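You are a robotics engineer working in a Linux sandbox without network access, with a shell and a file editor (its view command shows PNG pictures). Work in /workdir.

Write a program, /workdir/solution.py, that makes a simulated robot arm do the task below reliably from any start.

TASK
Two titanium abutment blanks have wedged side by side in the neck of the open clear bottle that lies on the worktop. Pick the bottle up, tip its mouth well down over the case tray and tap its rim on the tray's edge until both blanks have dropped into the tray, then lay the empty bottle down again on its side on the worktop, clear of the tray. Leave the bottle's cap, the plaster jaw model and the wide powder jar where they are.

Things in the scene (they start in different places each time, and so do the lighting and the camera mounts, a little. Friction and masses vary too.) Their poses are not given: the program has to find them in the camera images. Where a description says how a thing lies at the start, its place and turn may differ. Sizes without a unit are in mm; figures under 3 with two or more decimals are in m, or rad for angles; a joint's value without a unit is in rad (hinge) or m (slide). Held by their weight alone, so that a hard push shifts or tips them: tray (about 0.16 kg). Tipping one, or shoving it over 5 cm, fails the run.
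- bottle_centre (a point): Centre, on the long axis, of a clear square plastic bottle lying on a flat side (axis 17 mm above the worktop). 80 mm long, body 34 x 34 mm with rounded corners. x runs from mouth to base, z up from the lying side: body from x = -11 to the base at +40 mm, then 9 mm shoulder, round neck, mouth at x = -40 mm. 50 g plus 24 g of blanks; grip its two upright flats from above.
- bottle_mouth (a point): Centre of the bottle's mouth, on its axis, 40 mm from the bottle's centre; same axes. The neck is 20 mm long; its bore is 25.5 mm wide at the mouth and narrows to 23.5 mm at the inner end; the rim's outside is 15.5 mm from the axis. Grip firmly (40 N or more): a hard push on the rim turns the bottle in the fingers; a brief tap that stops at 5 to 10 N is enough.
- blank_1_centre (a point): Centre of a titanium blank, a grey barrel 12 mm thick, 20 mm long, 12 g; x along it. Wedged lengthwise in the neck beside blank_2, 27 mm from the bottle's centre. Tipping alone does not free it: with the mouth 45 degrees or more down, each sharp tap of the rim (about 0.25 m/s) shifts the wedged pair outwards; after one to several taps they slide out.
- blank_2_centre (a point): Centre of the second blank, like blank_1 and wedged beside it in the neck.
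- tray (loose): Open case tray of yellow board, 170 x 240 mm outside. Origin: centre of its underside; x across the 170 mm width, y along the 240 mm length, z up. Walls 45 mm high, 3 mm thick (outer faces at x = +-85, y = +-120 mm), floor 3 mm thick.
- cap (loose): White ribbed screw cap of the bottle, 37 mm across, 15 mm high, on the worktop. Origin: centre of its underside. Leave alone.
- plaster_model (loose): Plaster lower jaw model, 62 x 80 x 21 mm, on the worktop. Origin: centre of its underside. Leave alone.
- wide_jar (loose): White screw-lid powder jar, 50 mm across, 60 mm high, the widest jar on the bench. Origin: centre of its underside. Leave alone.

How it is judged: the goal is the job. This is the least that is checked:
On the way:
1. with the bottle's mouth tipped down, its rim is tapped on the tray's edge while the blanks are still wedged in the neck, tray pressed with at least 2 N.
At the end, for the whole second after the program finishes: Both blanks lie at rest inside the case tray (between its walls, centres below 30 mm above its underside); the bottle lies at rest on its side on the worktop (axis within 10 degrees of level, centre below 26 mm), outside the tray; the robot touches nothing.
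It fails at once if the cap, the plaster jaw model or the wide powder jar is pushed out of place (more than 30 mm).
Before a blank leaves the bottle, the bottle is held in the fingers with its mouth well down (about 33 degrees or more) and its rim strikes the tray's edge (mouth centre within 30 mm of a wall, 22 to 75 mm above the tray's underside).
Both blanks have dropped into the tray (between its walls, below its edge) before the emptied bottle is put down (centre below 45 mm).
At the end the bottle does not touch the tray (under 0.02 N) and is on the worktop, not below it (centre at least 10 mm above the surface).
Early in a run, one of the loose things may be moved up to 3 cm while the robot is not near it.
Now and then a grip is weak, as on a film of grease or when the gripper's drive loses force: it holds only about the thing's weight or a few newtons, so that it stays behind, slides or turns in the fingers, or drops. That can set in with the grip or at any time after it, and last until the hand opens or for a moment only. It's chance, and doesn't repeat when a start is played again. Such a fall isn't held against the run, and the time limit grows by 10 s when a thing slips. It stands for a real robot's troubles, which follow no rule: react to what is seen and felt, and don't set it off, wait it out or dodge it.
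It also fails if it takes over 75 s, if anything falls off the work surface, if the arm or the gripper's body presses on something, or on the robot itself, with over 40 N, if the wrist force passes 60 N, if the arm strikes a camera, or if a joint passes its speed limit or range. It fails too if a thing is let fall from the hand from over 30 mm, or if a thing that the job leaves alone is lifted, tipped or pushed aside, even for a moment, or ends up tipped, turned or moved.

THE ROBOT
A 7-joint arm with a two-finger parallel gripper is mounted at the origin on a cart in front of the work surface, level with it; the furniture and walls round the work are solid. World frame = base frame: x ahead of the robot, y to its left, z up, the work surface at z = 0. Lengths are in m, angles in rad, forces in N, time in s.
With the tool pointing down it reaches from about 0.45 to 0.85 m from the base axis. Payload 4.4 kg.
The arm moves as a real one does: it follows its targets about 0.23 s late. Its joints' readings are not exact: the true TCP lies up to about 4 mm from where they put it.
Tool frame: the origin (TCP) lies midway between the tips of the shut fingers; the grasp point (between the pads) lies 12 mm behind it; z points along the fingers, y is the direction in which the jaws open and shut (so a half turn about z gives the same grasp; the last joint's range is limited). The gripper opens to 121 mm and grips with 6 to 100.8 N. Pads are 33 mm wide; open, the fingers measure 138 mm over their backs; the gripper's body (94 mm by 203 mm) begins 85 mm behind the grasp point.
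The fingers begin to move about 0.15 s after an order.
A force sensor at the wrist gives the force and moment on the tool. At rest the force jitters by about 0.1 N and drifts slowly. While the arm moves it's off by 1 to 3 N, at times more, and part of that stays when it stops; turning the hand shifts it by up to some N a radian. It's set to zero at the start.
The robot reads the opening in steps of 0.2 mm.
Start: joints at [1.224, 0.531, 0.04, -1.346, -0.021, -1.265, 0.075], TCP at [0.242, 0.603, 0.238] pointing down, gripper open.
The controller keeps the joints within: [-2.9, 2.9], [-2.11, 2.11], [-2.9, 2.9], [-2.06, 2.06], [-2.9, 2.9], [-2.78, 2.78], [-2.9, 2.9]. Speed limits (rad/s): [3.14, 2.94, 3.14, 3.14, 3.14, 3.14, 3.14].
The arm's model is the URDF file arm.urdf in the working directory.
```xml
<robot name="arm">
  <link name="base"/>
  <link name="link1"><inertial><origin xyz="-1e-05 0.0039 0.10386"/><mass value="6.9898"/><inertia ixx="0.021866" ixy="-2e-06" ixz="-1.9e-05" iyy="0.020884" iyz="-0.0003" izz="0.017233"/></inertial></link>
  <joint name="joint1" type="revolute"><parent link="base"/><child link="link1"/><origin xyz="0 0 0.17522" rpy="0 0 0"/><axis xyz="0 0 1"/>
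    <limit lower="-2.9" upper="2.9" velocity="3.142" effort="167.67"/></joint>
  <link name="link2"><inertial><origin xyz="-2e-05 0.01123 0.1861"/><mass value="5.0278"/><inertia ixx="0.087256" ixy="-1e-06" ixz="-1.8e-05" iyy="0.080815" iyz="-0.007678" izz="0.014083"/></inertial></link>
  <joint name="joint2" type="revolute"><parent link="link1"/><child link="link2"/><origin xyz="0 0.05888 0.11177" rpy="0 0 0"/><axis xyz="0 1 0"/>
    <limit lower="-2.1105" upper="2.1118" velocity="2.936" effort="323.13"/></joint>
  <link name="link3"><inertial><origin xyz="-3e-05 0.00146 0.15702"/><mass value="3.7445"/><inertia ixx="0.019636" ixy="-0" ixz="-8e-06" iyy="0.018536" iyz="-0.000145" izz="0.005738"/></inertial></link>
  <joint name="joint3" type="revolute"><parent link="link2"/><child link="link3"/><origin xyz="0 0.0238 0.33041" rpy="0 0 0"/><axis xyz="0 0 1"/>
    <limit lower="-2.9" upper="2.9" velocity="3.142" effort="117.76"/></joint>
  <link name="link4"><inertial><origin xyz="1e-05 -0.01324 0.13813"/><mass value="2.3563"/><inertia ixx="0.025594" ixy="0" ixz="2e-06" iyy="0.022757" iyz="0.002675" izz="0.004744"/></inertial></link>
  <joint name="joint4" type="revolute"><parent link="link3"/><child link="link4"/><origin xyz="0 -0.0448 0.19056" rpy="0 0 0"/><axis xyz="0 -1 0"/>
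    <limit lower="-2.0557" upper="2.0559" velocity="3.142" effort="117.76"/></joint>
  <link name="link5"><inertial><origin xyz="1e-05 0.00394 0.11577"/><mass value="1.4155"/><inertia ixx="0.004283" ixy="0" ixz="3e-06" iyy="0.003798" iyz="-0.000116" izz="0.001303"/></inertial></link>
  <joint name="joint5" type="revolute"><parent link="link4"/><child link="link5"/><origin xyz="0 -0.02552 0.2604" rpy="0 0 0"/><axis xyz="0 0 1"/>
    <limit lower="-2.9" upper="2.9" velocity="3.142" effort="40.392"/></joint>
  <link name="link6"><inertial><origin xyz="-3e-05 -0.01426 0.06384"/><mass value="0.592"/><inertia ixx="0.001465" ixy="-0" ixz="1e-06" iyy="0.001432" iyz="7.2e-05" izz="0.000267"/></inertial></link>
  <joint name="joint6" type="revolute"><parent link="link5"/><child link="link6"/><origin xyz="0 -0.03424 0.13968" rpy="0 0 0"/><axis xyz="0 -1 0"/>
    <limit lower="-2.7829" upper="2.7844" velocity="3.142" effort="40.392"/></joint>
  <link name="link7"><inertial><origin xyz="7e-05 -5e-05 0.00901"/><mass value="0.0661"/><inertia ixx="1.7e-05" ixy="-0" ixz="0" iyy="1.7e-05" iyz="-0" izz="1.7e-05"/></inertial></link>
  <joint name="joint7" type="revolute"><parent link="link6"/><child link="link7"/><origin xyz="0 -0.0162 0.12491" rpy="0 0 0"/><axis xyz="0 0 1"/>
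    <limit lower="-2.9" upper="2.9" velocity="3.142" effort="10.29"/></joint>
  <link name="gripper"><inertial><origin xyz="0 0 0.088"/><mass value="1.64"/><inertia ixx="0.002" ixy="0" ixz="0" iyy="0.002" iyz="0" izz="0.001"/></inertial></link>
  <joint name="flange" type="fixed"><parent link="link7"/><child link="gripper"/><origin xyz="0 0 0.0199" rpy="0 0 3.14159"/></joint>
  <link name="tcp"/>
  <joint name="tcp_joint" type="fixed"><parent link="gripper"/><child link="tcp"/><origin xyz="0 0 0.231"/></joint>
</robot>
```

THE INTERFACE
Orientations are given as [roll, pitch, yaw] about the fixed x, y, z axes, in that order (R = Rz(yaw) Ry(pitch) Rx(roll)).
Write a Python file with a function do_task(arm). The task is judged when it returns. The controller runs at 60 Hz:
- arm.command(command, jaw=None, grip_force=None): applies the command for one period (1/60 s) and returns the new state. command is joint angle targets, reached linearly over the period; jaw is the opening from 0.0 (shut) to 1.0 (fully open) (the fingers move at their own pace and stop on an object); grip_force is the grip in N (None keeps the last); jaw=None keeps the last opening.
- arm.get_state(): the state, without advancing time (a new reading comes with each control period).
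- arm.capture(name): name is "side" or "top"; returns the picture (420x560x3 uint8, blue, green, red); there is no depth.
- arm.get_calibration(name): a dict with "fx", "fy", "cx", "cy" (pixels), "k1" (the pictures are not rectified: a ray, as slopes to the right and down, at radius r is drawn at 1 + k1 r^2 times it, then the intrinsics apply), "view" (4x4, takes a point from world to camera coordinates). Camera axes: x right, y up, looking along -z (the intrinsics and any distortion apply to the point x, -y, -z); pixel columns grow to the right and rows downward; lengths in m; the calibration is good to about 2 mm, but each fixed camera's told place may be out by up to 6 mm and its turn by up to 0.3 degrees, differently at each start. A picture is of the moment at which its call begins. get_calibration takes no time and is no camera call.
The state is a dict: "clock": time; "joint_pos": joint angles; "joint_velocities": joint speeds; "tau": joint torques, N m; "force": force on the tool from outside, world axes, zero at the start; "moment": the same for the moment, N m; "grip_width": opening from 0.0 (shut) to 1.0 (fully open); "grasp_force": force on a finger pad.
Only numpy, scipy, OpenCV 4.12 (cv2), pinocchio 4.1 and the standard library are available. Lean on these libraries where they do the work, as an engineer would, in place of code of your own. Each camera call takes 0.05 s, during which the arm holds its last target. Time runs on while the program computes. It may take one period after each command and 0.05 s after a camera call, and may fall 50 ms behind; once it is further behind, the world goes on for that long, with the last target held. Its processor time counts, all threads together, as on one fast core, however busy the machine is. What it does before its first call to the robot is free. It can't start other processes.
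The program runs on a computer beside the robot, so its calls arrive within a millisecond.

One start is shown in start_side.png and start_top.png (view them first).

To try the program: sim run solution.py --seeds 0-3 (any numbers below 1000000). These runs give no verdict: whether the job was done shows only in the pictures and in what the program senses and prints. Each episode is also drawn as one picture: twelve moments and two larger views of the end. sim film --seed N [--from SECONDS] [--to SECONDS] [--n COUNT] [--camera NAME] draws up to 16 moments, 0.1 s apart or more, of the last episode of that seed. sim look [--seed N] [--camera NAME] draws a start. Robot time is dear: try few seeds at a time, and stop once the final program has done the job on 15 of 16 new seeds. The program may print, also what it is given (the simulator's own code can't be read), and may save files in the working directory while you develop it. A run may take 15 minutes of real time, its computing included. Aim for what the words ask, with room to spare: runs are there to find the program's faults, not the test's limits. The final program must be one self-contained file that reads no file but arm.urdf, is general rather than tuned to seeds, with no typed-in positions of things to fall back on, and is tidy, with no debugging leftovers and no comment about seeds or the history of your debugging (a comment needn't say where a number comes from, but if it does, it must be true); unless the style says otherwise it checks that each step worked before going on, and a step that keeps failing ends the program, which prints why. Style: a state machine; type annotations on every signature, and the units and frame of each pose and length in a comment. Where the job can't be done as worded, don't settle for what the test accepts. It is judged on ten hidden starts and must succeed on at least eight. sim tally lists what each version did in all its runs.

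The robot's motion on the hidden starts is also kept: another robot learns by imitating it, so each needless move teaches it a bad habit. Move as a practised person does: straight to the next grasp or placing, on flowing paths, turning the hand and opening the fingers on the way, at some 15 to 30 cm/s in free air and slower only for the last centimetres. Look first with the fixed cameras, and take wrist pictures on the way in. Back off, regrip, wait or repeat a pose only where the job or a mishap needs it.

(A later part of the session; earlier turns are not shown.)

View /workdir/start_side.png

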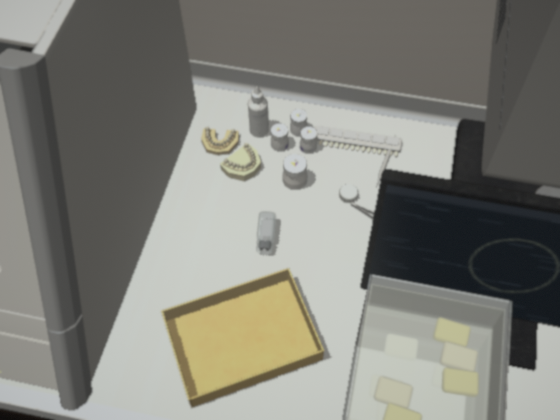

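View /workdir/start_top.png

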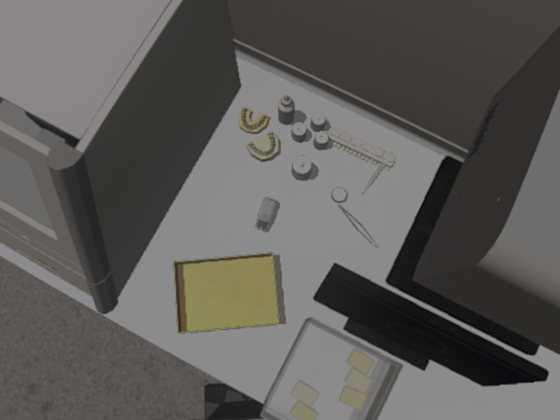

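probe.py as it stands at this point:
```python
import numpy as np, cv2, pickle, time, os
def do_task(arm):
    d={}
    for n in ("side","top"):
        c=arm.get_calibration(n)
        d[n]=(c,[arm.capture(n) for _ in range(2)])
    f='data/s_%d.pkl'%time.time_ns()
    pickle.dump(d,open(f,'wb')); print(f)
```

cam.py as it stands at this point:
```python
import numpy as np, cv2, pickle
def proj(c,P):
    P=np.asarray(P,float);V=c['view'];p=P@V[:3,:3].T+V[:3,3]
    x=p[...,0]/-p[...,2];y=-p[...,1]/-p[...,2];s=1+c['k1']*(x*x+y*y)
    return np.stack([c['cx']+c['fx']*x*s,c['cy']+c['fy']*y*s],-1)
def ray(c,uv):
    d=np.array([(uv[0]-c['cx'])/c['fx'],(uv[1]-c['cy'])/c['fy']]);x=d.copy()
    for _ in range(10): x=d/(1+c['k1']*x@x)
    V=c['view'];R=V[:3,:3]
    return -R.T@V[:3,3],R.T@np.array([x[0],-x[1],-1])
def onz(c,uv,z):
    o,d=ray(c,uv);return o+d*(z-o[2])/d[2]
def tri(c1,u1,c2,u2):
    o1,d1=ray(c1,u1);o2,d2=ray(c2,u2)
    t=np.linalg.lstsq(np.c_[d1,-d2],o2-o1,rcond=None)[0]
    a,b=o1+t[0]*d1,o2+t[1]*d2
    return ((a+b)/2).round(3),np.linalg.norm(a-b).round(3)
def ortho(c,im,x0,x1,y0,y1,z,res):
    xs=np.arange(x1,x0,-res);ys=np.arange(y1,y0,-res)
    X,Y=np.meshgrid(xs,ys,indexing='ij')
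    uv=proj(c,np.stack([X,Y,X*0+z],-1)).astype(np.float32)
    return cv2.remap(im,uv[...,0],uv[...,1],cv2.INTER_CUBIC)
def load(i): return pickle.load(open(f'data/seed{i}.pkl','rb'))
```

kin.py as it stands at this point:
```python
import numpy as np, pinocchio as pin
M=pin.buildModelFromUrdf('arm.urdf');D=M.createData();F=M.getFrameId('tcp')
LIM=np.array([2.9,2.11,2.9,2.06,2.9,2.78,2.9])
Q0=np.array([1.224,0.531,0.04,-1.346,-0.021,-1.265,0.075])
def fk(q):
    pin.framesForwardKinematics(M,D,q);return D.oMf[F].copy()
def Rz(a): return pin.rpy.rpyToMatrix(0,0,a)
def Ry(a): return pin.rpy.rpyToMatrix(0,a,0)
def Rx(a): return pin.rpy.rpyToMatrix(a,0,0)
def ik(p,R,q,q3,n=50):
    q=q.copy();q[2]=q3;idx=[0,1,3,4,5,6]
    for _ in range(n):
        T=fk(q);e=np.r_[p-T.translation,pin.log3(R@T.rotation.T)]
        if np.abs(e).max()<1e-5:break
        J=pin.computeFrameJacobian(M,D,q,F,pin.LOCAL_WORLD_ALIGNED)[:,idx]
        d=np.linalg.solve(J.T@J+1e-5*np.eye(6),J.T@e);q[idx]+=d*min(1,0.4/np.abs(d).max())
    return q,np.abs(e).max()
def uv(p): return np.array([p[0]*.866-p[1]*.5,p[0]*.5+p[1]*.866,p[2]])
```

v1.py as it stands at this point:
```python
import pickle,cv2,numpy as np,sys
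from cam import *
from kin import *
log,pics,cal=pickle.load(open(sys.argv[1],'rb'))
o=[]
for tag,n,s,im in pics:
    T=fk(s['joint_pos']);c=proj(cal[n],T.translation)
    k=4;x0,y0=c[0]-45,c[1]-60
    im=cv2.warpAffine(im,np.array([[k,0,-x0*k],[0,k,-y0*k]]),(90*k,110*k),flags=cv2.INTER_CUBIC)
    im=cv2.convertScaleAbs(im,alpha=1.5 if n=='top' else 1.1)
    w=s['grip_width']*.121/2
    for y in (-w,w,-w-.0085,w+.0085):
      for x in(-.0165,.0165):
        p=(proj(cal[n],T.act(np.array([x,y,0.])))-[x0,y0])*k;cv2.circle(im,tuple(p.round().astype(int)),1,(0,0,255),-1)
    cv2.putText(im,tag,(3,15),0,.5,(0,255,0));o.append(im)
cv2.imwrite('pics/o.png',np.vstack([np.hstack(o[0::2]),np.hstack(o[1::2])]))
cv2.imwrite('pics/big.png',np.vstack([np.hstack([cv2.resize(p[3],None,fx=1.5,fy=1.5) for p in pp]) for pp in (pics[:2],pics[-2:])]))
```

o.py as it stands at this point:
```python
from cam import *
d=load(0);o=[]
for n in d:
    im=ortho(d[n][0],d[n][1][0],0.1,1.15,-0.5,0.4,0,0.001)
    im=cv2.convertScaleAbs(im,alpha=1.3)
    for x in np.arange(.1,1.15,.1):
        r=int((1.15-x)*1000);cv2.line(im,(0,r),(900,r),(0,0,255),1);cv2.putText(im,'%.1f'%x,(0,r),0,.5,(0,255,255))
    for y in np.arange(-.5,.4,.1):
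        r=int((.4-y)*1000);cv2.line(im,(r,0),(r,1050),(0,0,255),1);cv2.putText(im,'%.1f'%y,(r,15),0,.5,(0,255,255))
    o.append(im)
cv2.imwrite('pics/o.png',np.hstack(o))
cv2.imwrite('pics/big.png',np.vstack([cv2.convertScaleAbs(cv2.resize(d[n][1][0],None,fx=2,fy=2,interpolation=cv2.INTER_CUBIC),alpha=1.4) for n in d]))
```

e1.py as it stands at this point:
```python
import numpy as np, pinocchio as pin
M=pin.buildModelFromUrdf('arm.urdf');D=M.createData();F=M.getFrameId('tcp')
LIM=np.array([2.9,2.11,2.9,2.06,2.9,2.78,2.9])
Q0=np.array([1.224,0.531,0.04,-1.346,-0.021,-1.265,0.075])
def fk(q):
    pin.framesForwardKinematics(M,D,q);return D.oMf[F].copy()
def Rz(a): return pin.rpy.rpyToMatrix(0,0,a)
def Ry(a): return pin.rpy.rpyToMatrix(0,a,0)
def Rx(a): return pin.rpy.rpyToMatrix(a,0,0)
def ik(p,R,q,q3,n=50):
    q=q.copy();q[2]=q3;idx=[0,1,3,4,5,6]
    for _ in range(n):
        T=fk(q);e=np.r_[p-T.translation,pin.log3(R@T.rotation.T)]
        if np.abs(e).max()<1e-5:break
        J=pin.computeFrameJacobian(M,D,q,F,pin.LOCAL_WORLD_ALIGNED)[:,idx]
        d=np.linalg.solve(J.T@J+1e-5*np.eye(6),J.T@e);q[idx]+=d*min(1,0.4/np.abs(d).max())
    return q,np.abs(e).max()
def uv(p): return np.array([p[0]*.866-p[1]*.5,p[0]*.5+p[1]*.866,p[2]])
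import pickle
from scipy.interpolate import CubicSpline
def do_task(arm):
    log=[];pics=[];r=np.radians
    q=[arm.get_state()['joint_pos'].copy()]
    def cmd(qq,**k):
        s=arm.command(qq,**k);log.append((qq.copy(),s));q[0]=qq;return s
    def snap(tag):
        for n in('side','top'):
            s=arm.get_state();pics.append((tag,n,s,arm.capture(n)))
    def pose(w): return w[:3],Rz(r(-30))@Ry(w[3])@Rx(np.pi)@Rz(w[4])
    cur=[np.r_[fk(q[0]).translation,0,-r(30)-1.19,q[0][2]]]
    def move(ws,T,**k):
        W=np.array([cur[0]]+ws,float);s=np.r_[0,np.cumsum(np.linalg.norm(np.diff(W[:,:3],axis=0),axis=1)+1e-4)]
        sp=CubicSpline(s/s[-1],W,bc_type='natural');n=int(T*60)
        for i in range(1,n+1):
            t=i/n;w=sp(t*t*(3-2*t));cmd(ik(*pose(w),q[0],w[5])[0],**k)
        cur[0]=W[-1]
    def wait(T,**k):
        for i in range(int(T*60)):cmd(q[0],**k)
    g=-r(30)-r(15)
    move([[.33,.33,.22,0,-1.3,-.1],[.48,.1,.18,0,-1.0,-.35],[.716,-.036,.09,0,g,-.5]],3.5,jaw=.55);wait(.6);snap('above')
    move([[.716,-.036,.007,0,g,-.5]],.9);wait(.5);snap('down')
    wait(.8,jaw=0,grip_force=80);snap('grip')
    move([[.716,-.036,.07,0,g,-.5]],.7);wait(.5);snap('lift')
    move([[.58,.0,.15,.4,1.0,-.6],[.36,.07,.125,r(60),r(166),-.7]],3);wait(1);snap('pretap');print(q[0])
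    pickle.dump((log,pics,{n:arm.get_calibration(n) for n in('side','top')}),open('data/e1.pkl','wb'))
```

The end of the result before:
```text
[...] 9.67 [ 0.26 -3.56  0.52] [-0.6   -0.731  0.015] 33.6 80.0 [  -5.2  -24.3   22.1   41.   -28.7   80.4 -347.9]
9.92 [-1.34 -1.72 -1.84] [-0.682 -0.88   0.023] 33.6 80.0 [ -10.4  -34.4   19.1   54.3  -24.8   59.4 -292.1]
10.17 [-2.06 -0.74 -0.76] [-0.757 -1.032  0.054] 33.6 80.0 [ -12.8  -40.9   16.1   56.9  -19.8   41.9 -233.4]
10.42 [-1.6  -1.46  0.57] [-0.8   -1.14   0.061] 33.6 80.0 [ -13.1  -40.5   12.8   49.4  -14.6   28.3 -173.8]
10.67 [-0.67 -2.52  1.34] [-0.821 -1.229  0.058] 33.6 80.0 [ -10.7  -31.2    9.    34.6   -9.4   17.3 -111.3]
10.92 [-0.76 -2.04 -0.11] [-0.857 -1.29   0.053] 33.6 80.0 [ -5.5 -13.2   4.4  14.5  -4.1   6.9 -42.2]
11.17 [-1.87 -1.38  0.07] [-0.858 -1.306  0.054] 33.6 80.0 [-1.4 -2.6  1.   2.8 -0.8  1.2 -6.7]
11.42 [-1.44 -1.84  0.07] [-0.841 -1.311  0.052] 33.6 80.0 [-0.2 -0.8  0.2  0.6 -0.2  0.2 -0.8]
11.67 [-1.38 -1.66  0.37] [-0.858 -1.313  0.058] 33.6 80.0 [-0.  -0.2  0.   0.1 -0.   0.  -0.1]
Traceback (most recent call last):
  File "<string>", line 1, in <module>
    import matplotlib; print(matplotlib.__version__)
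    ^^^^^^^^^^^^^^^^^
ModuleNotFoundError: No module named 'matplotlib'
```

```bash
cd /workdir; sim run probe.py --seeds 12-39 > probe.log; i=12; for f in $(grep -o 'data/s_.*pkl' probe.log); do mv $f data/seed$i.pkl; i=$((i+1)); done
cat > o3.py <<'E'
from cam import *
o=[]
for i in range(12,40):
    d=load(i)
    im=cv2.convertScaleAbs(ortho(d['top'][0],d['top'][1][0],0.28,0.88,-0.35,0.25,0.017,0.0022),alpha=1.4)
    cv2.putText(im,str(i),(3,15),0,.5,(0,255,0));o.append(im)
cv2.imwrite('pics/big.png',np.vstack([np.hstack(o[r*7:r*7+7]) for r in range(4)]))
# camera error from the furniture: shift of each start against the first
from scipy.optimize import least_squares
for n in('side','top'):
  S=[]
  for i in range(40):
    d=load(i);g=cv2.cvtColor(ortho(d[n][0],d[n][1][0],0.8,.98,-0.3,0.0,0.0,0.001),cv2.COLOR_BGR2GRAY).astype(np.float32)
    c=ortho(d[n][0],d[n][1][0],0.84,.95,-0.12,0.0,0.01,0.001).astype(np.float32);g=(c[...,1]-c[...,0])/c[...,1]
    if i==0:t=g[15:-25,20:-12]
    r=cv2.matchTemplate(g,t,cv2.TM_CCOEFF_NORMED);S.append(cv2.minMaxLoc(r)[3])
  S=np.array(S,float);S-=S.mean(0);print(n,S.std(0),abs(S).max(0))
  if n=='side':S0=S
print(((S+S0)/2).std(0),abs((S+S0)/2).max(0))
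E
python o3.py
```

View /workdir/pics/big.png

```text
side [3.96831198 4.73048623] [ 8.55 11.85]
top [4.17013189 4.43219754] [9.4   8.575]
[3.15148774 2.75882108] [6.925  6.2875]
```

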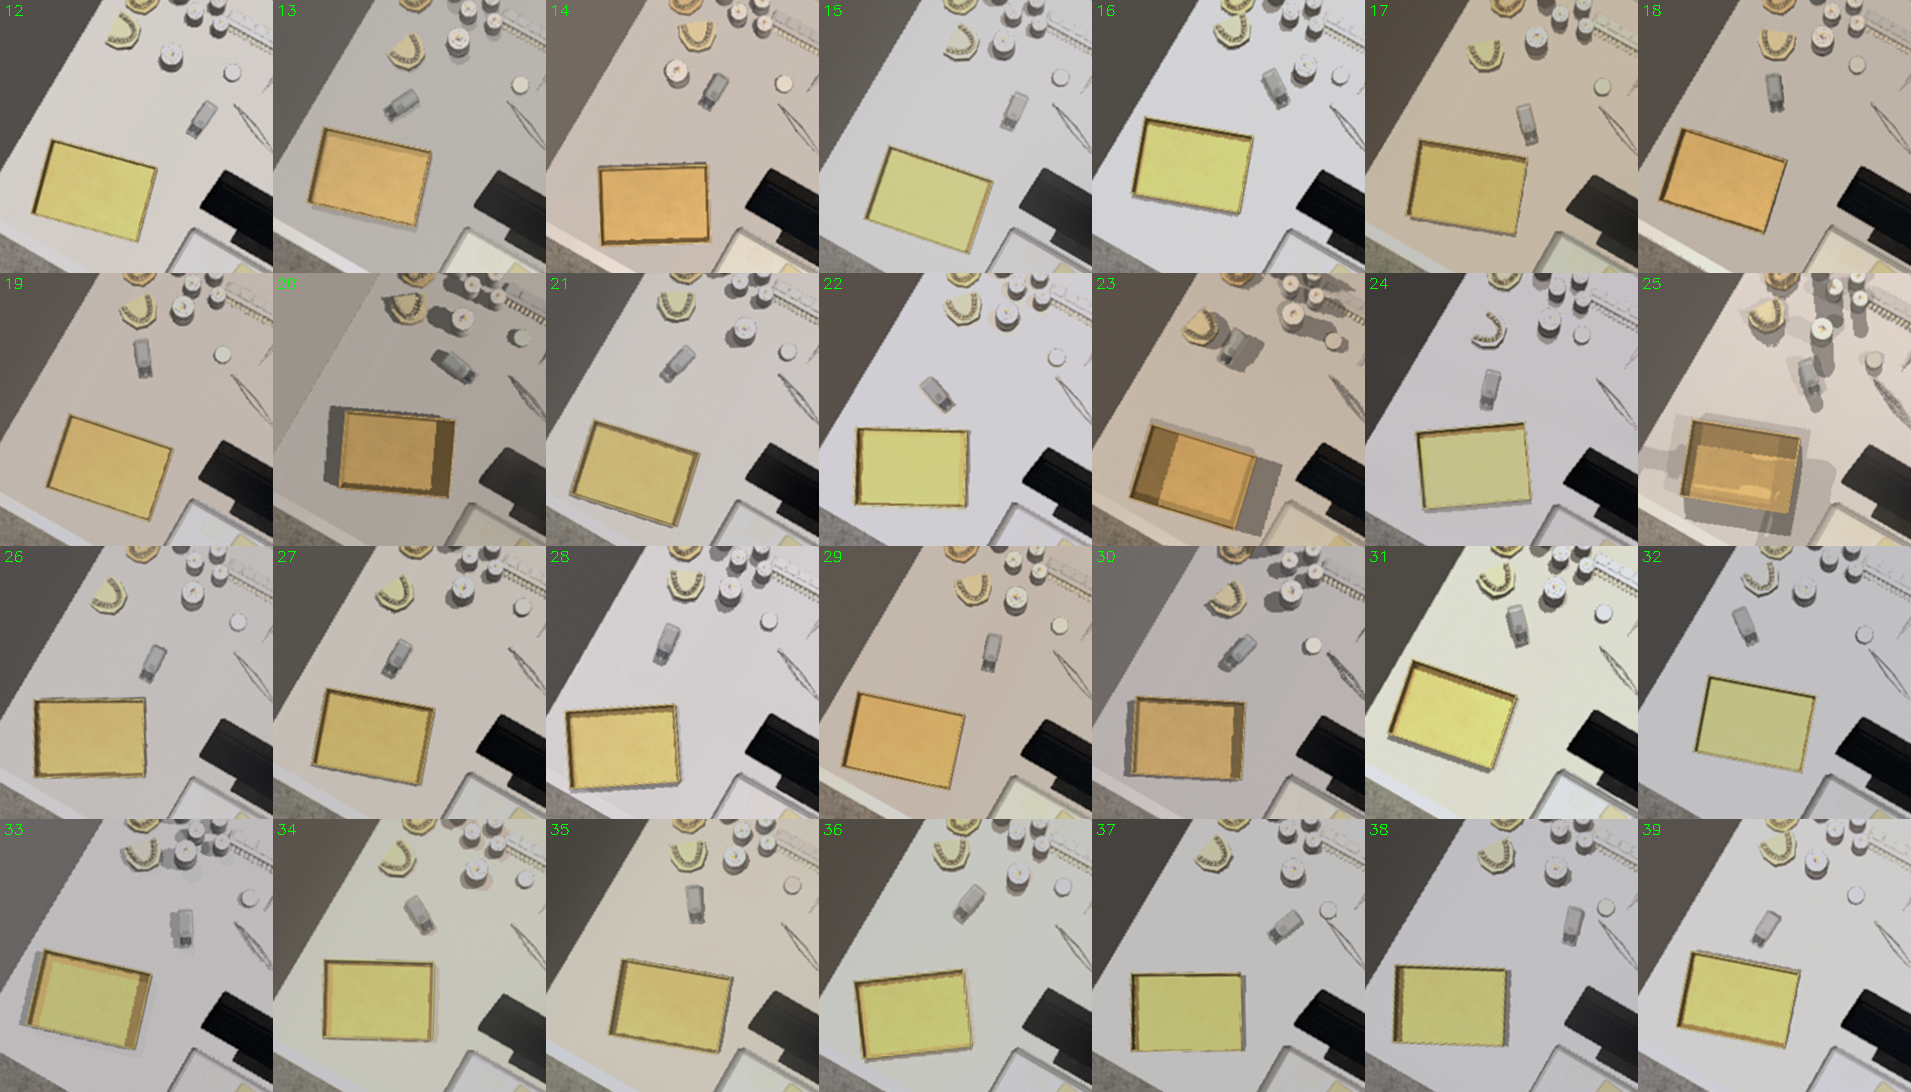

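```bash
cd /workdir; cat > t1.py <<'E'
from cam import *
from kin import *
from scipy.optimize import least_squares
np.set_printoptions(precision=4,suppress=True,linewidth=200)
C=np.array([[x,y,z] for x in(-.085,.085) for y in(-.12,.12) for z in(0,.045)])
def fit(c,im):
    f=im.astype(np.float32)+1;s=np.log((f[...,1]+f[...,2])/2/f[...,0]);s-=np.median(s[150:300,180:330][f[150:300,180:330,0]>np.percentile(f[150:300,180:330,0],60)])
    m=(cv2.resize(s,None,fx=3,fy=3)>.2).astype(np.uint8)
    cs=max(cv2.findContours(m,cv2.RETR_EXTERNAL,cv2.CHAIN_APPROX_NONE)[0],key=cv2.contourArea)[::4,0].astype(float)/3-1/3
    P=np.array([onz(c,u,.03) for u in cs[::5]]);x0=np.r_[P[:,:2].mean(0),0]
    def res(x):
        h=cv2.convexHull(proj(c,C@Rz(x[2]).T+[x[0],x[1],0]).astype(np.float32))[:,0].astype(float)
        e=np.roll(h,-1,0)-h;n=np.c_[e[:,1],-e[:,0]]/np.linalg.norm(e,axis=1)[:,None]
        return (cs@n.T-(h*n).sum(1)).max(1)
    r=least_squares(res,x0,diff_step=None,loss='soft_l1',jac=lambda x:np.array([(res(x+d)-res(x-d))/2e-4 for d in np.eye(3)*1e-4]).T);return r.x,r.fun.mean(),r.fun.std()
if __name__=='__main__':
  d=load(0)
  log,pics,cal=pickle.load(open('data/e1.pkl','rb'))
  sh={}
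  for n in d: x=fit(d[n][0],d[n][1][0]);print(n,x);sh[n]=x[0]
  T=fk(pics[-1][2]['joint_pos']);print(T)
  for (tag,n,s,im),u in zip(pics[-2:],[(1613-1440,232),(1632-1440,628-440)]):
    c=proj(cal[n],T.translation);uv_=np.array(u)/4+c-[45,60]
    for z in(.10,.105,.11):print(n,onz(cal[n],uv_,z),Rz(sh[n][2]).T@(onz(cal[n],uv_,z)-[*sh[n][:2],0]))
  print(T.act(np.array([-.038,0,-.01])))
E
python t1.py
```

```text
side (array([ 0.4596,  0.0598, -0.3403]), np.float64(-0.996636641165086), np.float64(0.38791028254158805))
top (array([ 0.4694,  0.0571, -0.3452]), np.float64(-0.14494577057136063), np.float64(0.1316975098629214))
  R =
-0.541156  0.380355 -0.749987
0.0330505  0.900793  0.432989
 0.840272  0.209527 -0.500041
  p = 0.360013 0.069999 0.125009

side [0.3745 0.071  0.1   ] [-0.084  -0.0178  0.1   ]
side [0.3724 0.0711 0.105 ] [-0.086  -0.0184  0.105 ]
side [0.3703 0.0712 0.11  ] [-0.088 -0.019  0.11 ]
top [0.3881 0.0676 0.1   ] [-0.0801 -0.0176  0.1   ]
top [0.388  0.0669 0.105 ] [-0.0799 -0.0182  0.105 ]
top [0.3879 0.0662 0.11  ] [-0.0797 -0.0189  0.11  ]
[0.3881 0.0644 0.0981]
```

```bash
cd /workdir; python - <<'E'
s=open('e1.py').read()
i=s.index("    move([[.33")
s=s[:i]+'''    move([[.33,.33,.22,0,-1.3,-.1],[.48,.1,.18,0,-1.0,-.35],[.716,-.036,.09,0,g,-.5]],3.5,jaw=.55)
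    move([[.716,-.036,.007,0,g,-.5]],.9);wait(.4)
    wait(.8,jaw=0,grip_force=80)
    move([[.716,-.036,.07,0,g,-.5]],.7)
    move([[.58,.0,.15,.4,1.0,-.6],[.36,.07,.14,r(60),r(166),-.7]],3);wait(1);snap('pretap')
    w=cur[0].copy()
    def Z(z):
        w[2]=z;return cmd(ik(*pose(w),q[0],w[5])[0])
    print('air',len(log))
    for z in [.12]*40+[.14]*40+[.135,.12,.105,.09,.08,.08,.09,.11,.13,.15,.17,.18,.18,.17,.15]+[.14]*40: Z(z)
    for z in np.linspace(.14,.102,30):Z(z)
    for i in range(30):s=Z(.102)
    f0=s['force'];z=.102;print('touch',len(log))
    while z>.075:
        z-=.012/60;s=Z(z)
        if s['force'][2]-f0[2]>6:break
    for i in range(30):Z(z)
    snap('touch')
    for i in range(40):Z(.115)
    snap('up')
    pickle.dump((log,pics,{n:arm.get_calibration(n) for n in('side','top')}),open('data/e2.pkl','wb'))
'''
open('e2.py','w').write(s)
E
sim run e2.py --seeds 0; python v1.py data/e2.pkl; cat > p2.py <<'E'
import pickle,sys
from kin import *
np.set_printoptions(precision=2,suppress=True,linewidth=200)
log,pics,cal=pickle.load(open(sys.argv[1],'rb'))
for i in range(int(sys.argv[2]),min(len(log),int(sys.argv[3])),int(sys.argv[4])):
    u,s=log[i];print(i,'%.2f'%s['clock'],(fk(u).translation*1e3)[2].round(1),fk(s['joint_pos']).translation*1e3,s['force'],s['moment'],round(s['grasp_force']))
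E
python p2.py data/e2.pkl 614 645 1;python p2.py data/e2.pkl 694 730 1; python p2.py data/e2.pkl 810 2000 3
```

View /workdir/pics/o.png

```text
seed 0: ran (18.22 s)
  peaks (forces smoothed over 0.04 s; joint_speed as a share of its limit): {'wrist_N': 14.08, 'joint_speed': 0.58}
  printed:
    air 618
    touch 813
seed 0 drawn, picture: /workdir/pics/film_43_0.png
1 run
614 10.25 140.0 [360.02  69.99 140.01] [-1.33 -1.76  0.62] [-0.85 -1.31  0.06] 80
615 10.27 140.0 [360.02  69.99 140.01] [-1.21 -1.69  0.45] [-0.85 -1.29  0.07] 80
616 10.28 140.0 [360.02  69.99 140.01] [-1.1  -1.69  0.51] [-0.85 -1.31  0.07] 80
617 10.30 140.0 [360.02  70.   140.01] [-1.18 -1.85  0.59] [-0.85 -1.3   0.06] 80
618 10.42 120.0 [360.01  70.   140.  ] [-1.24 -1.79  0.64] [-0.84 -1.3   0.07] 80
619 10.43 120.0 [360.01  70.   140.  ] [-1.15 -1.86  0.49] [-0.85 -1.3   0.06] 80
620 10.45 120.0 [360.01  70.01 140.  ] [-1.26 -1.81  0.91] [-0.84 -1.27  0.08] 80
621 10.47 120.0 [360.02  70.05 139.89] [-0.85 -1.75  2.21] [-0.79 -1.18  0.07] 80
622 10.48 120.0 [360.01  70.14 139.56] [-1.18 -1.69  2.68] [-0.75 -1.12  0.07] 80
623 10.50 120.0 [360.05  70.22 138.89] [-1.15 -1.74  3.11] [-0.75 -1.12  0.05] 80
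624 10.52 120.0 [360.11  70.26 137.87] [-1.3  -1.8   2.36] [-0.75 -1.16  0.05] 80
625 10.53 120.0 [360.17  70.28 136.58] [-0.91 -1.81  2.01] [-0.8  -1.22  0.05] 80
626 10.55 120.0 [360.22  70.28 135.13] [-0.78 -1.74  1.56] [-0.83 -1.26  0.04] 80
627 10.57 120.0 [360.23  70.27 133.6 ] [-1.13 -1.9   0.72] [-0.84 -1.31  0.04] 80
628 10.58 120.0 [360.21  70.25 132.09] [-1.22 -1.67  0.75] [-0.86 -1.34  0.05] 80
629 10.60 120.0 [360.16  70.21 130.65] [-0.76 -1.9   0.11] [-0.87 -1.36  0.05] 80
630 10.62 120.0 [360.07  70.18 129.31] [-0.82 -2.18 -0.19] [-0.88 -1.35  0.05] 80
631 10.63 120.0 [359.97  70.15 128.08] [-0.6  -2.43 -0.15] [-0.89 -1.37  0.05] 80
632 10.65 120.0 [359.87  70.11 126.98] [-0.91 -2.05  0.18] [-0.88 -1.36  0.05] 80
633 10.67 120.0 [359.78  70.09 126.  ] [-0.78 -2.04  0.46] [-0.87 -1.36  0.06] 80
634 10.68 120.0 [359.7   70.07 125.14] [-0.92 -1.72  0.53] [-0.89 -1.36  0.06] 80
635 10.70 120.0 [359.64  70.05 124.4 ] [-0.76 -1.81  0.39] [-0.88 -1.36  0.05] 80
636 10.72 120.0 [359.59  70.03 123.76] [-1.31 -1.78  0.63] [-0.88 -1.35  0.06] 80
637 10.73 120.0 [359.57  70.02 123.22] [-1.18 -1.84  0.02] [-0.88 -1.35  0.06] 80
638 10.75 120.0 [359.56  70.02 122.76] [-1.55 -1.88  0.39] [-0.87 -1.33  0.06] 80
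639 10.77 120.0 [359.57  70.02 122.38] [-1.78 -1.69  0.35] [-0.86 -1.33  0.06] 80
640 10.78 120.0 [359.59  70.01 122.07] [-1.85 -1.84  0.24] [-0.85 -1.33  0.05] 80
641 10.80 120.0 [359.61  70.01 121.81] [-1.7  -1.88  0.33] [-0.86 -1.32  0.06] 80
642 10.82 120.0 [359.64  70.02 121.6 ] [-1.52 -1.82  0.31] [-0.84 -1.31  0.06] 80
643 10.83 120.0 [359.68  70.03 121.43] [-1.49 -1.66  0.31] [-0.85 -1.32  0.05] 80
644 10.85 120.0 [359.72  70.03 121.29] [-1.49 -1.66  0.3 ] [-0.86 -1.3   0.06] 80
694 11.68 140.0 [359.9   69.93 139.42] [-1.28 -1.52  0.41] [-0.85 -1.3   0.06] 80
695 11.70 140.0 [359.9   69.94 139.46] [-1.32 -1.55  0.21] [-0.85 -1.31  0.05] 80
696 11.72 140.0 [359.9   69.96 139.49] [-1.31 -1.53  0.24] [-0.84 -1.31  0.05] 80
697 11.73 140.0 [359.9   69.97 139.52] [-1.07 -1.53  0.23] [-0.85 -1.32  0.06] 80
698 11.75 135.0 [359.9   69.98 139.55] [-1.19 -1.65  0.25] [-0.85 -1.31  0.05] 80
699 11.77 120.0 [359.9   69.98 139.58] [-1.27 -1.59  0.22] [-0.85 -1.31  0.05] 80
700 11.78 105.0 [359.91  69.99 139.6 ] [-1.13 -1.53  0.44] [-0.83 -1.29  0.05] 80
701 11.80 90.0 [359.92  69.99 139.59] [-1.05 -1.38  0.46] [-0.84 -1.3   0.05] 80
702 11.82 80.0 [359.89  69.98 139.53] [-1.41 -1.65  2.24] [-0.76 -1.14  0.04] 80
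703 11.83 80.0 [359.89  69.96 139.1 ] [-2.15 -2.08  4.63] [-0.67 -0.93  0.09] 80
704 11.85 90.0 [360.02  70.01 137.91] [-2.4  -2.52  6.37] [-0.62 -0.82  0.13] 80
705 11.87 110.0 [360.3   70.12 135.8 ] [-2.84 -2.17  6.14] [-0.6  -0.84  0.1 ] 80
706 11.88 130.0 [360.65  70.27 132.84] [-1.68 -2.53  3.6 ] [-0.66 -1.01  0.05] 80
707 11.90 150.0 [360.96  70.41 129.35] [-0.03 -1.88  1.47] [-0.78 -1.27  0.  ] 80
708 11.92 170.0 [361.11  70.47 125.82] [ 0.77 -1.51 -0.8 ] [-0.92 -1.52 -0.01] 80
709 11.93 180.0 [361.05  70.47 122.76] [ 0.95 -2.4  -4.58] [-1.08 -1.77 -0.  ] 80
710 11.95 180.0 [360.78  70.41 120.66] [ 0.68 -2.23 -7.67] [-1.22 -1.95  0.02] 80
711 11.97 170.0 [360.38  70.42 119.87] [-1.54 -1.77 -7.47] [-1.18 -1.85  0.09] 80
712 11.98 150.0 [360.01  70.48 120.38] [-0.6  -1.9  -7.91] [-1.24 -1.96  0.07] 80
713 12.00 140.0 [359.61  70.6  122.24] [-1.35 -2.11 -7.17] [-1.13 -1.78  0.07] 80
714 12.02 140.0 [359.29  70.69 125.12] [-1.94 -1.99 -4.63] [-1.01 -1.56  0.07] 80
715 12.03 140.0 [359.13  70.74 128.49] [-2.21 -2.23 -0.85] [-0.83 -1.28  0.05] 80
716 12.05 140.0 [359.16  70.77 131.78] [-1.84 -1.09  1.21] [-0.72 -1.1   0.07] 80
717 12.07 140.0 [359.36  70.8  134.67] [-1.49 -1.45  2.78] [-0.7  -1.04  0.07] 80
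718 12.08 140.0 [359.68  70.8  137.04] [-0.94 -1.06  3.21] [-0.66 -1.01  0.05] 80
719 12.10 140.0 [360.06  70.76 138.88] [-1.25 -1.4   2.93] [-0.68 -1.05  0.04] 80
720 12.12 140.0 [360.44  70.7  140.25] [-0.82 -1.83  3.43] [-0.7  -1.08  0.04] 80
721 12.13 140.0 [360.75  70.64 141.23] [-0.86 -1.65  2.44] [-0.72 -1.11  0.04] 80
722 12.15 140.0 [360.98  70.58 141.91] [-0.54 -1.76  2.07] [-0.75 -1.16  0.04] 80
723 12.17 140.0 [361.13  70.52 142.36] [-1.15 -1.83  1.53] [-0.77 -1.18  0.06] 80
724 12.18 140.0 [361.21  70.5  142.62] [-1.12 -1.6   1.76] [-0.77 -1.19  0.06] 80
725 12.20 140.0 [361.24  70.49 142.72] [-1.14 -1.63  1.49] [-0.78 -1.2   0.05] 80
726 12.22 140.0 [361.23  70.48 142.7 ] [-1.37 -1.54  0.85] [-0.81 -1.23  0.06] 80
727 12.23 140.0 [361.2   70.48 142.63] [-1.39 -1.26  0.53] [-0.81 -1.26  0.03] 80
728 12.25 140.0 [361.16  70.46 142.53] [-1.24 -1.22  0.8 ] [-0.81 -1.24  0.05] 80
729 12.27 140.0 [361.11  70.45 142.4 ] [-1.44 -1.39  0.35] [-0.82 -1.27  0.05] 80
810 13.62 102.0 [359.98  69.97 102.79] [-1.44 -1.35  0.64] [-0.82 -1.26  0.06] 80
813 13.67 101.8 [360.01  69.98 102.63] [-1.34 -1.48  0.69] [-0.82 -1.25  0.05] 80
816 13.72 101.2 [360.02  69.98 102.51] [-1.51 -1.42  0.7 ] [-0.82 -1.24  0.05] 80
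819 13.77 100.6 [360.02  69.98 102.35] [-1.42 -1.49  1.02] [-0.83 -1.25  0.06] 80
822 13.82 100.0 [360.02  69.99 102.1 ] [-1.36 -1.67  0.82] [-0.82 -1.26  0.06] 80
825 13.87 99.4 [360.    69.99 101.73] [-1.55 -1.49  0.96] [-0.81 -1.25  0.05] 80
828 13.92 98.8 [359.98  69.99 101.28] [-1.67 -1.59  0.78] [-0.81 -1.25  0.05] 80
831 13.97 98.2 [359.95  69.99 100.76] [-1.8  -1.45  1.17] [-0.81 -1.25  0.06] 80
834 14.02 97.6 [359.92  69.98 100.2 ] [-1.61 -1.4   0.96] [-0.83 -1.25  0.05] 80
837 14.07 97.0 [359.88  69.98  99.63] [-1.37 -1.1   0.98] [-0.82 -1.26  0.05] 80
840 14.12 96.4 [359.86  69.98  99.05] [-1.3  -1.5   0.94] [-0.82 -1.26  0.06] 80
843 14.17 95.8 [359.83  69.98  98.46] [-1.4  -1.19  1.03] [-0.81 -1.27  0.05] 80
846 14.22 95.2 [359.81  69.98  97.88] [-1.26 -1.54  0.76] [-0.81 -1.27  0.04] 80
849 14.27 94.6 [359.79  69.99  97.29] [-1.56 -1.76  0.76] [-0.82 -1.26  0.06] 80
852 14.32 94.0 [359.77  69.99  96.7 ] [-1.51 -1.41  0.95] [-0.82 -1.26  0.05] 80
855 14.37 93.4 [359.75  69.99  96.11] [-1.57 -1.47  0.77] [-0.82 -1.25  0.06] 80
858 14.42 92.8 [359.78  69.99  95.51] [-1.19 -1.53  0.78] [-0.83 -1.26  0.06] 80
861 14.47 92.2 [359.83  69.98  94.91] [-1.19 -1.61  0.95] [-0.82 -1.25  0.06] 80
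864 14.52 91.6 [359.88  69.97  94.31] [-1.3  -1.37  0.96] [-0.83 -1.26  0.06] 80
867 14.57 91.0 [359.91  69.97  93.71] [-1.33 -1.77  0.91] [-0.83 -1.26  0.06] 80
870 14.62 90.4 [359.94  69.97  93.1 ] [-1.39 -1.74  0.7 ] [-0.82 -1.26  0.06] 80
873 14.67 89.8 [359.95  69.96  92.5 ] [-1.35 -1.62  0.73] [-0.81 -1.27  0.05] 80
876 14.72 89.2 [359.97  69.96  91.9 ] [-1.35 -1.72  0.68] [-0.82 -1.27  0.05] 80
879 14.77 88.6 [359.98  69.96  91.3 ] [-1.25 -1.37  0.95] [-0.82 -1.27  0.06] 80
882 14.82 88.0 [359.98  69.96  90.7 ] [-1.44 -1.41  0.89] [-0.82 -1.27  0.05] 80
885 14.87 87.4 [359.99  69.95  90.1 ] [-1.48 -1.65  0.41] [-0.82 -1.26  0.06] 80
888 14.92 86.8 [359.99  69.96  89.5 ] [-1.28 -1.84  0.49] [-0.82 -1.27  0.06] 80
891 14.97 86.2 [360.    69.96  88.9 ] [-1.44 -1.52  0.91] [-0.82 -1.27  0.05] 80
894 15.02 85.6 [360.    69.95  88.3 ] [-1.54 -1.76  0.47] [-0.81 -1.26  0.05] 80
897 15.07 85.0 [360.    69.95  87.7 ] [-1.46 -1.41  0.95] [-0.82 -1.26  0.05] 80
900 15.12 84.4 [360.01  69.95  87.1 ] [-1.4  -1.46  0.9 ] [-0.82 -1.25  0.06] 80
903 15.17 83.8 [360.01  69.95  86.5 ] [-1.72 -1.32  0.84] [-0.81 -1.26  0.05] 80
906 15.22 83.2 [360.01  69.96  85.9 ] [-1.3  -1.57  0.77] [-0.81 -1.25  0.05] 80
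909 15.27 82.6 [360.01  69.95  85.3 ] [-1.31 -1.58  0.78] [-0.83 -1.25  0.04] 80
912 15.32 82.0 [360.01  69.95  84.7 ] [-1.45 -1.69  0.67] [-0.83 -1.26  0.07] 80
915 15.37 81.4 [360.01  69.95  84.1 ] [-1.26 -1.7   0.63] [-0.82 -1.26  0.06] 80
918 15.42 80.8 [359.97  69.97  83.58] [-1.63 -1.73  1.99] [-0.7  -1.06  0.07] 80
921 15.47 80.2 [359.83  70.    83.23] [-1.64 -1.43  3.59] [-0.53 -0.74  0.06] 80
924 15.52 79.6 [359.69  70.04  82.91] [-2.14 -1.41  5.86] [-0.29 -0.34  0.06] 80
927 15.57 79.2 [359.54  70.08  82.62] [-1.89 -1.29  8.37] [-0.05  0.1   0.05] 80
930 15.62 79.2 [359.39  70.11  82.34] [-1.7  -1.02 11.12] [0.24 0.55 0.02] 80
933 15.67 79.2 [359.23  70.15  82.13] [-2.16 -0.91 11.62] [0.32 0.74 0.06] 80
936 15.72 79.2 [359.1   70.18  81.98] [-1.89 -0.89 13.22] [0.41 0.9  0.05] 80
939 15.77 79.2 [359.    70.21  81.88] [-2.37 -0.87 13.66] [0.47 1.05 0.05] 80
942 15.82 79.2 [358.93  70.23  81.82] [-2.2  -0.96 14.33] [0.52 1.13 0.06] 80
945 15.87 79.2 [358.9   70.25  81.78] [-2.14 -0.91 14.65] [0.55 1.18 0.06] 80
948 15.92 79.2 [358.88  70.25  81.75] [-2.12 -1.07 14.87] [0.57 1.2  0.07] 80
951 15.97 79.2 [358.87  70.26  81.74] [-2.08 -0.99 15.  ] [0.57 1.23 0.08] 80
954 16.02 79.2 [358.87  70.26  81.72] [-2.1  -1.05 15.17] [0.57 1.24 0.07] 80
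957 16.17 115.0 [358.86  70.26  81.71] [-2.07 -1.1  15.33] [0.58 1.26 0.08] 80
960 16.22 115.0 [358.9   70.28  81.8 ] [-3.94 -1.29  5.99] [-0.21  0.14  0.25] 80
963 16.27 115.0 [359.77  70.07  83.83] [-0.43 -2.05 -3.12] [-0.99 -1.58  0.02] 80
966 16.32 115.0 [360.3   69.73  89.97] [-1.05 -1.61 -0.41] [-0.88 -1.32  0.07] 80
969 16.37 115.0 [360.69  69.74  97.46] [-1.28 -2.81  1.32] [-0.78 -1.19  0.06] 80
972 16.42 115.0 [361.17  69.81 103.52] [-1.71 -2.43  2.16] [-0.76 -1.17  0.04] 80
975 16.47 115.0 [361.42  69.84 107.69] [-1.48 -1.53  1.93] [-0.77 -1.18  0.03] 80
978 16.52 115.0 [361.34  69.81 110.33] [-1.29 -0.96  1.53] [-0.78 -1.21  0.06] 80
981 16.57 115.0 [361.08  69.76 111.89] [-1.33 -1.37  1.01] [-0.8  -1.23  0.05] 80
984 16.62 115.0 [360.77  69.7  112.76] [-1.39 -1.6   0.54] [-0.81 -1.24  0.06] 80
987 16.67 115.0 [360.49  69.65 113.27] [-1.43 -1.28  0.72] [-0.82 -1.26  0.06] 80
990 16.72 115.0 [360.28  69.61 113.6 ] [-1.48 -1.07  0.44] [-0.83 -1.27  0.06] 80
993 16.77 115.0 [360.15  69.6  113.86] [-1.53 -1.5   0.39] [-0.82 -1.27  0.05] 80
996 16.82 115.0 [360.07  69.63 114.07] [-1.23 -1.37  0.39] [-0.82 -1.28  0.06] 80
```

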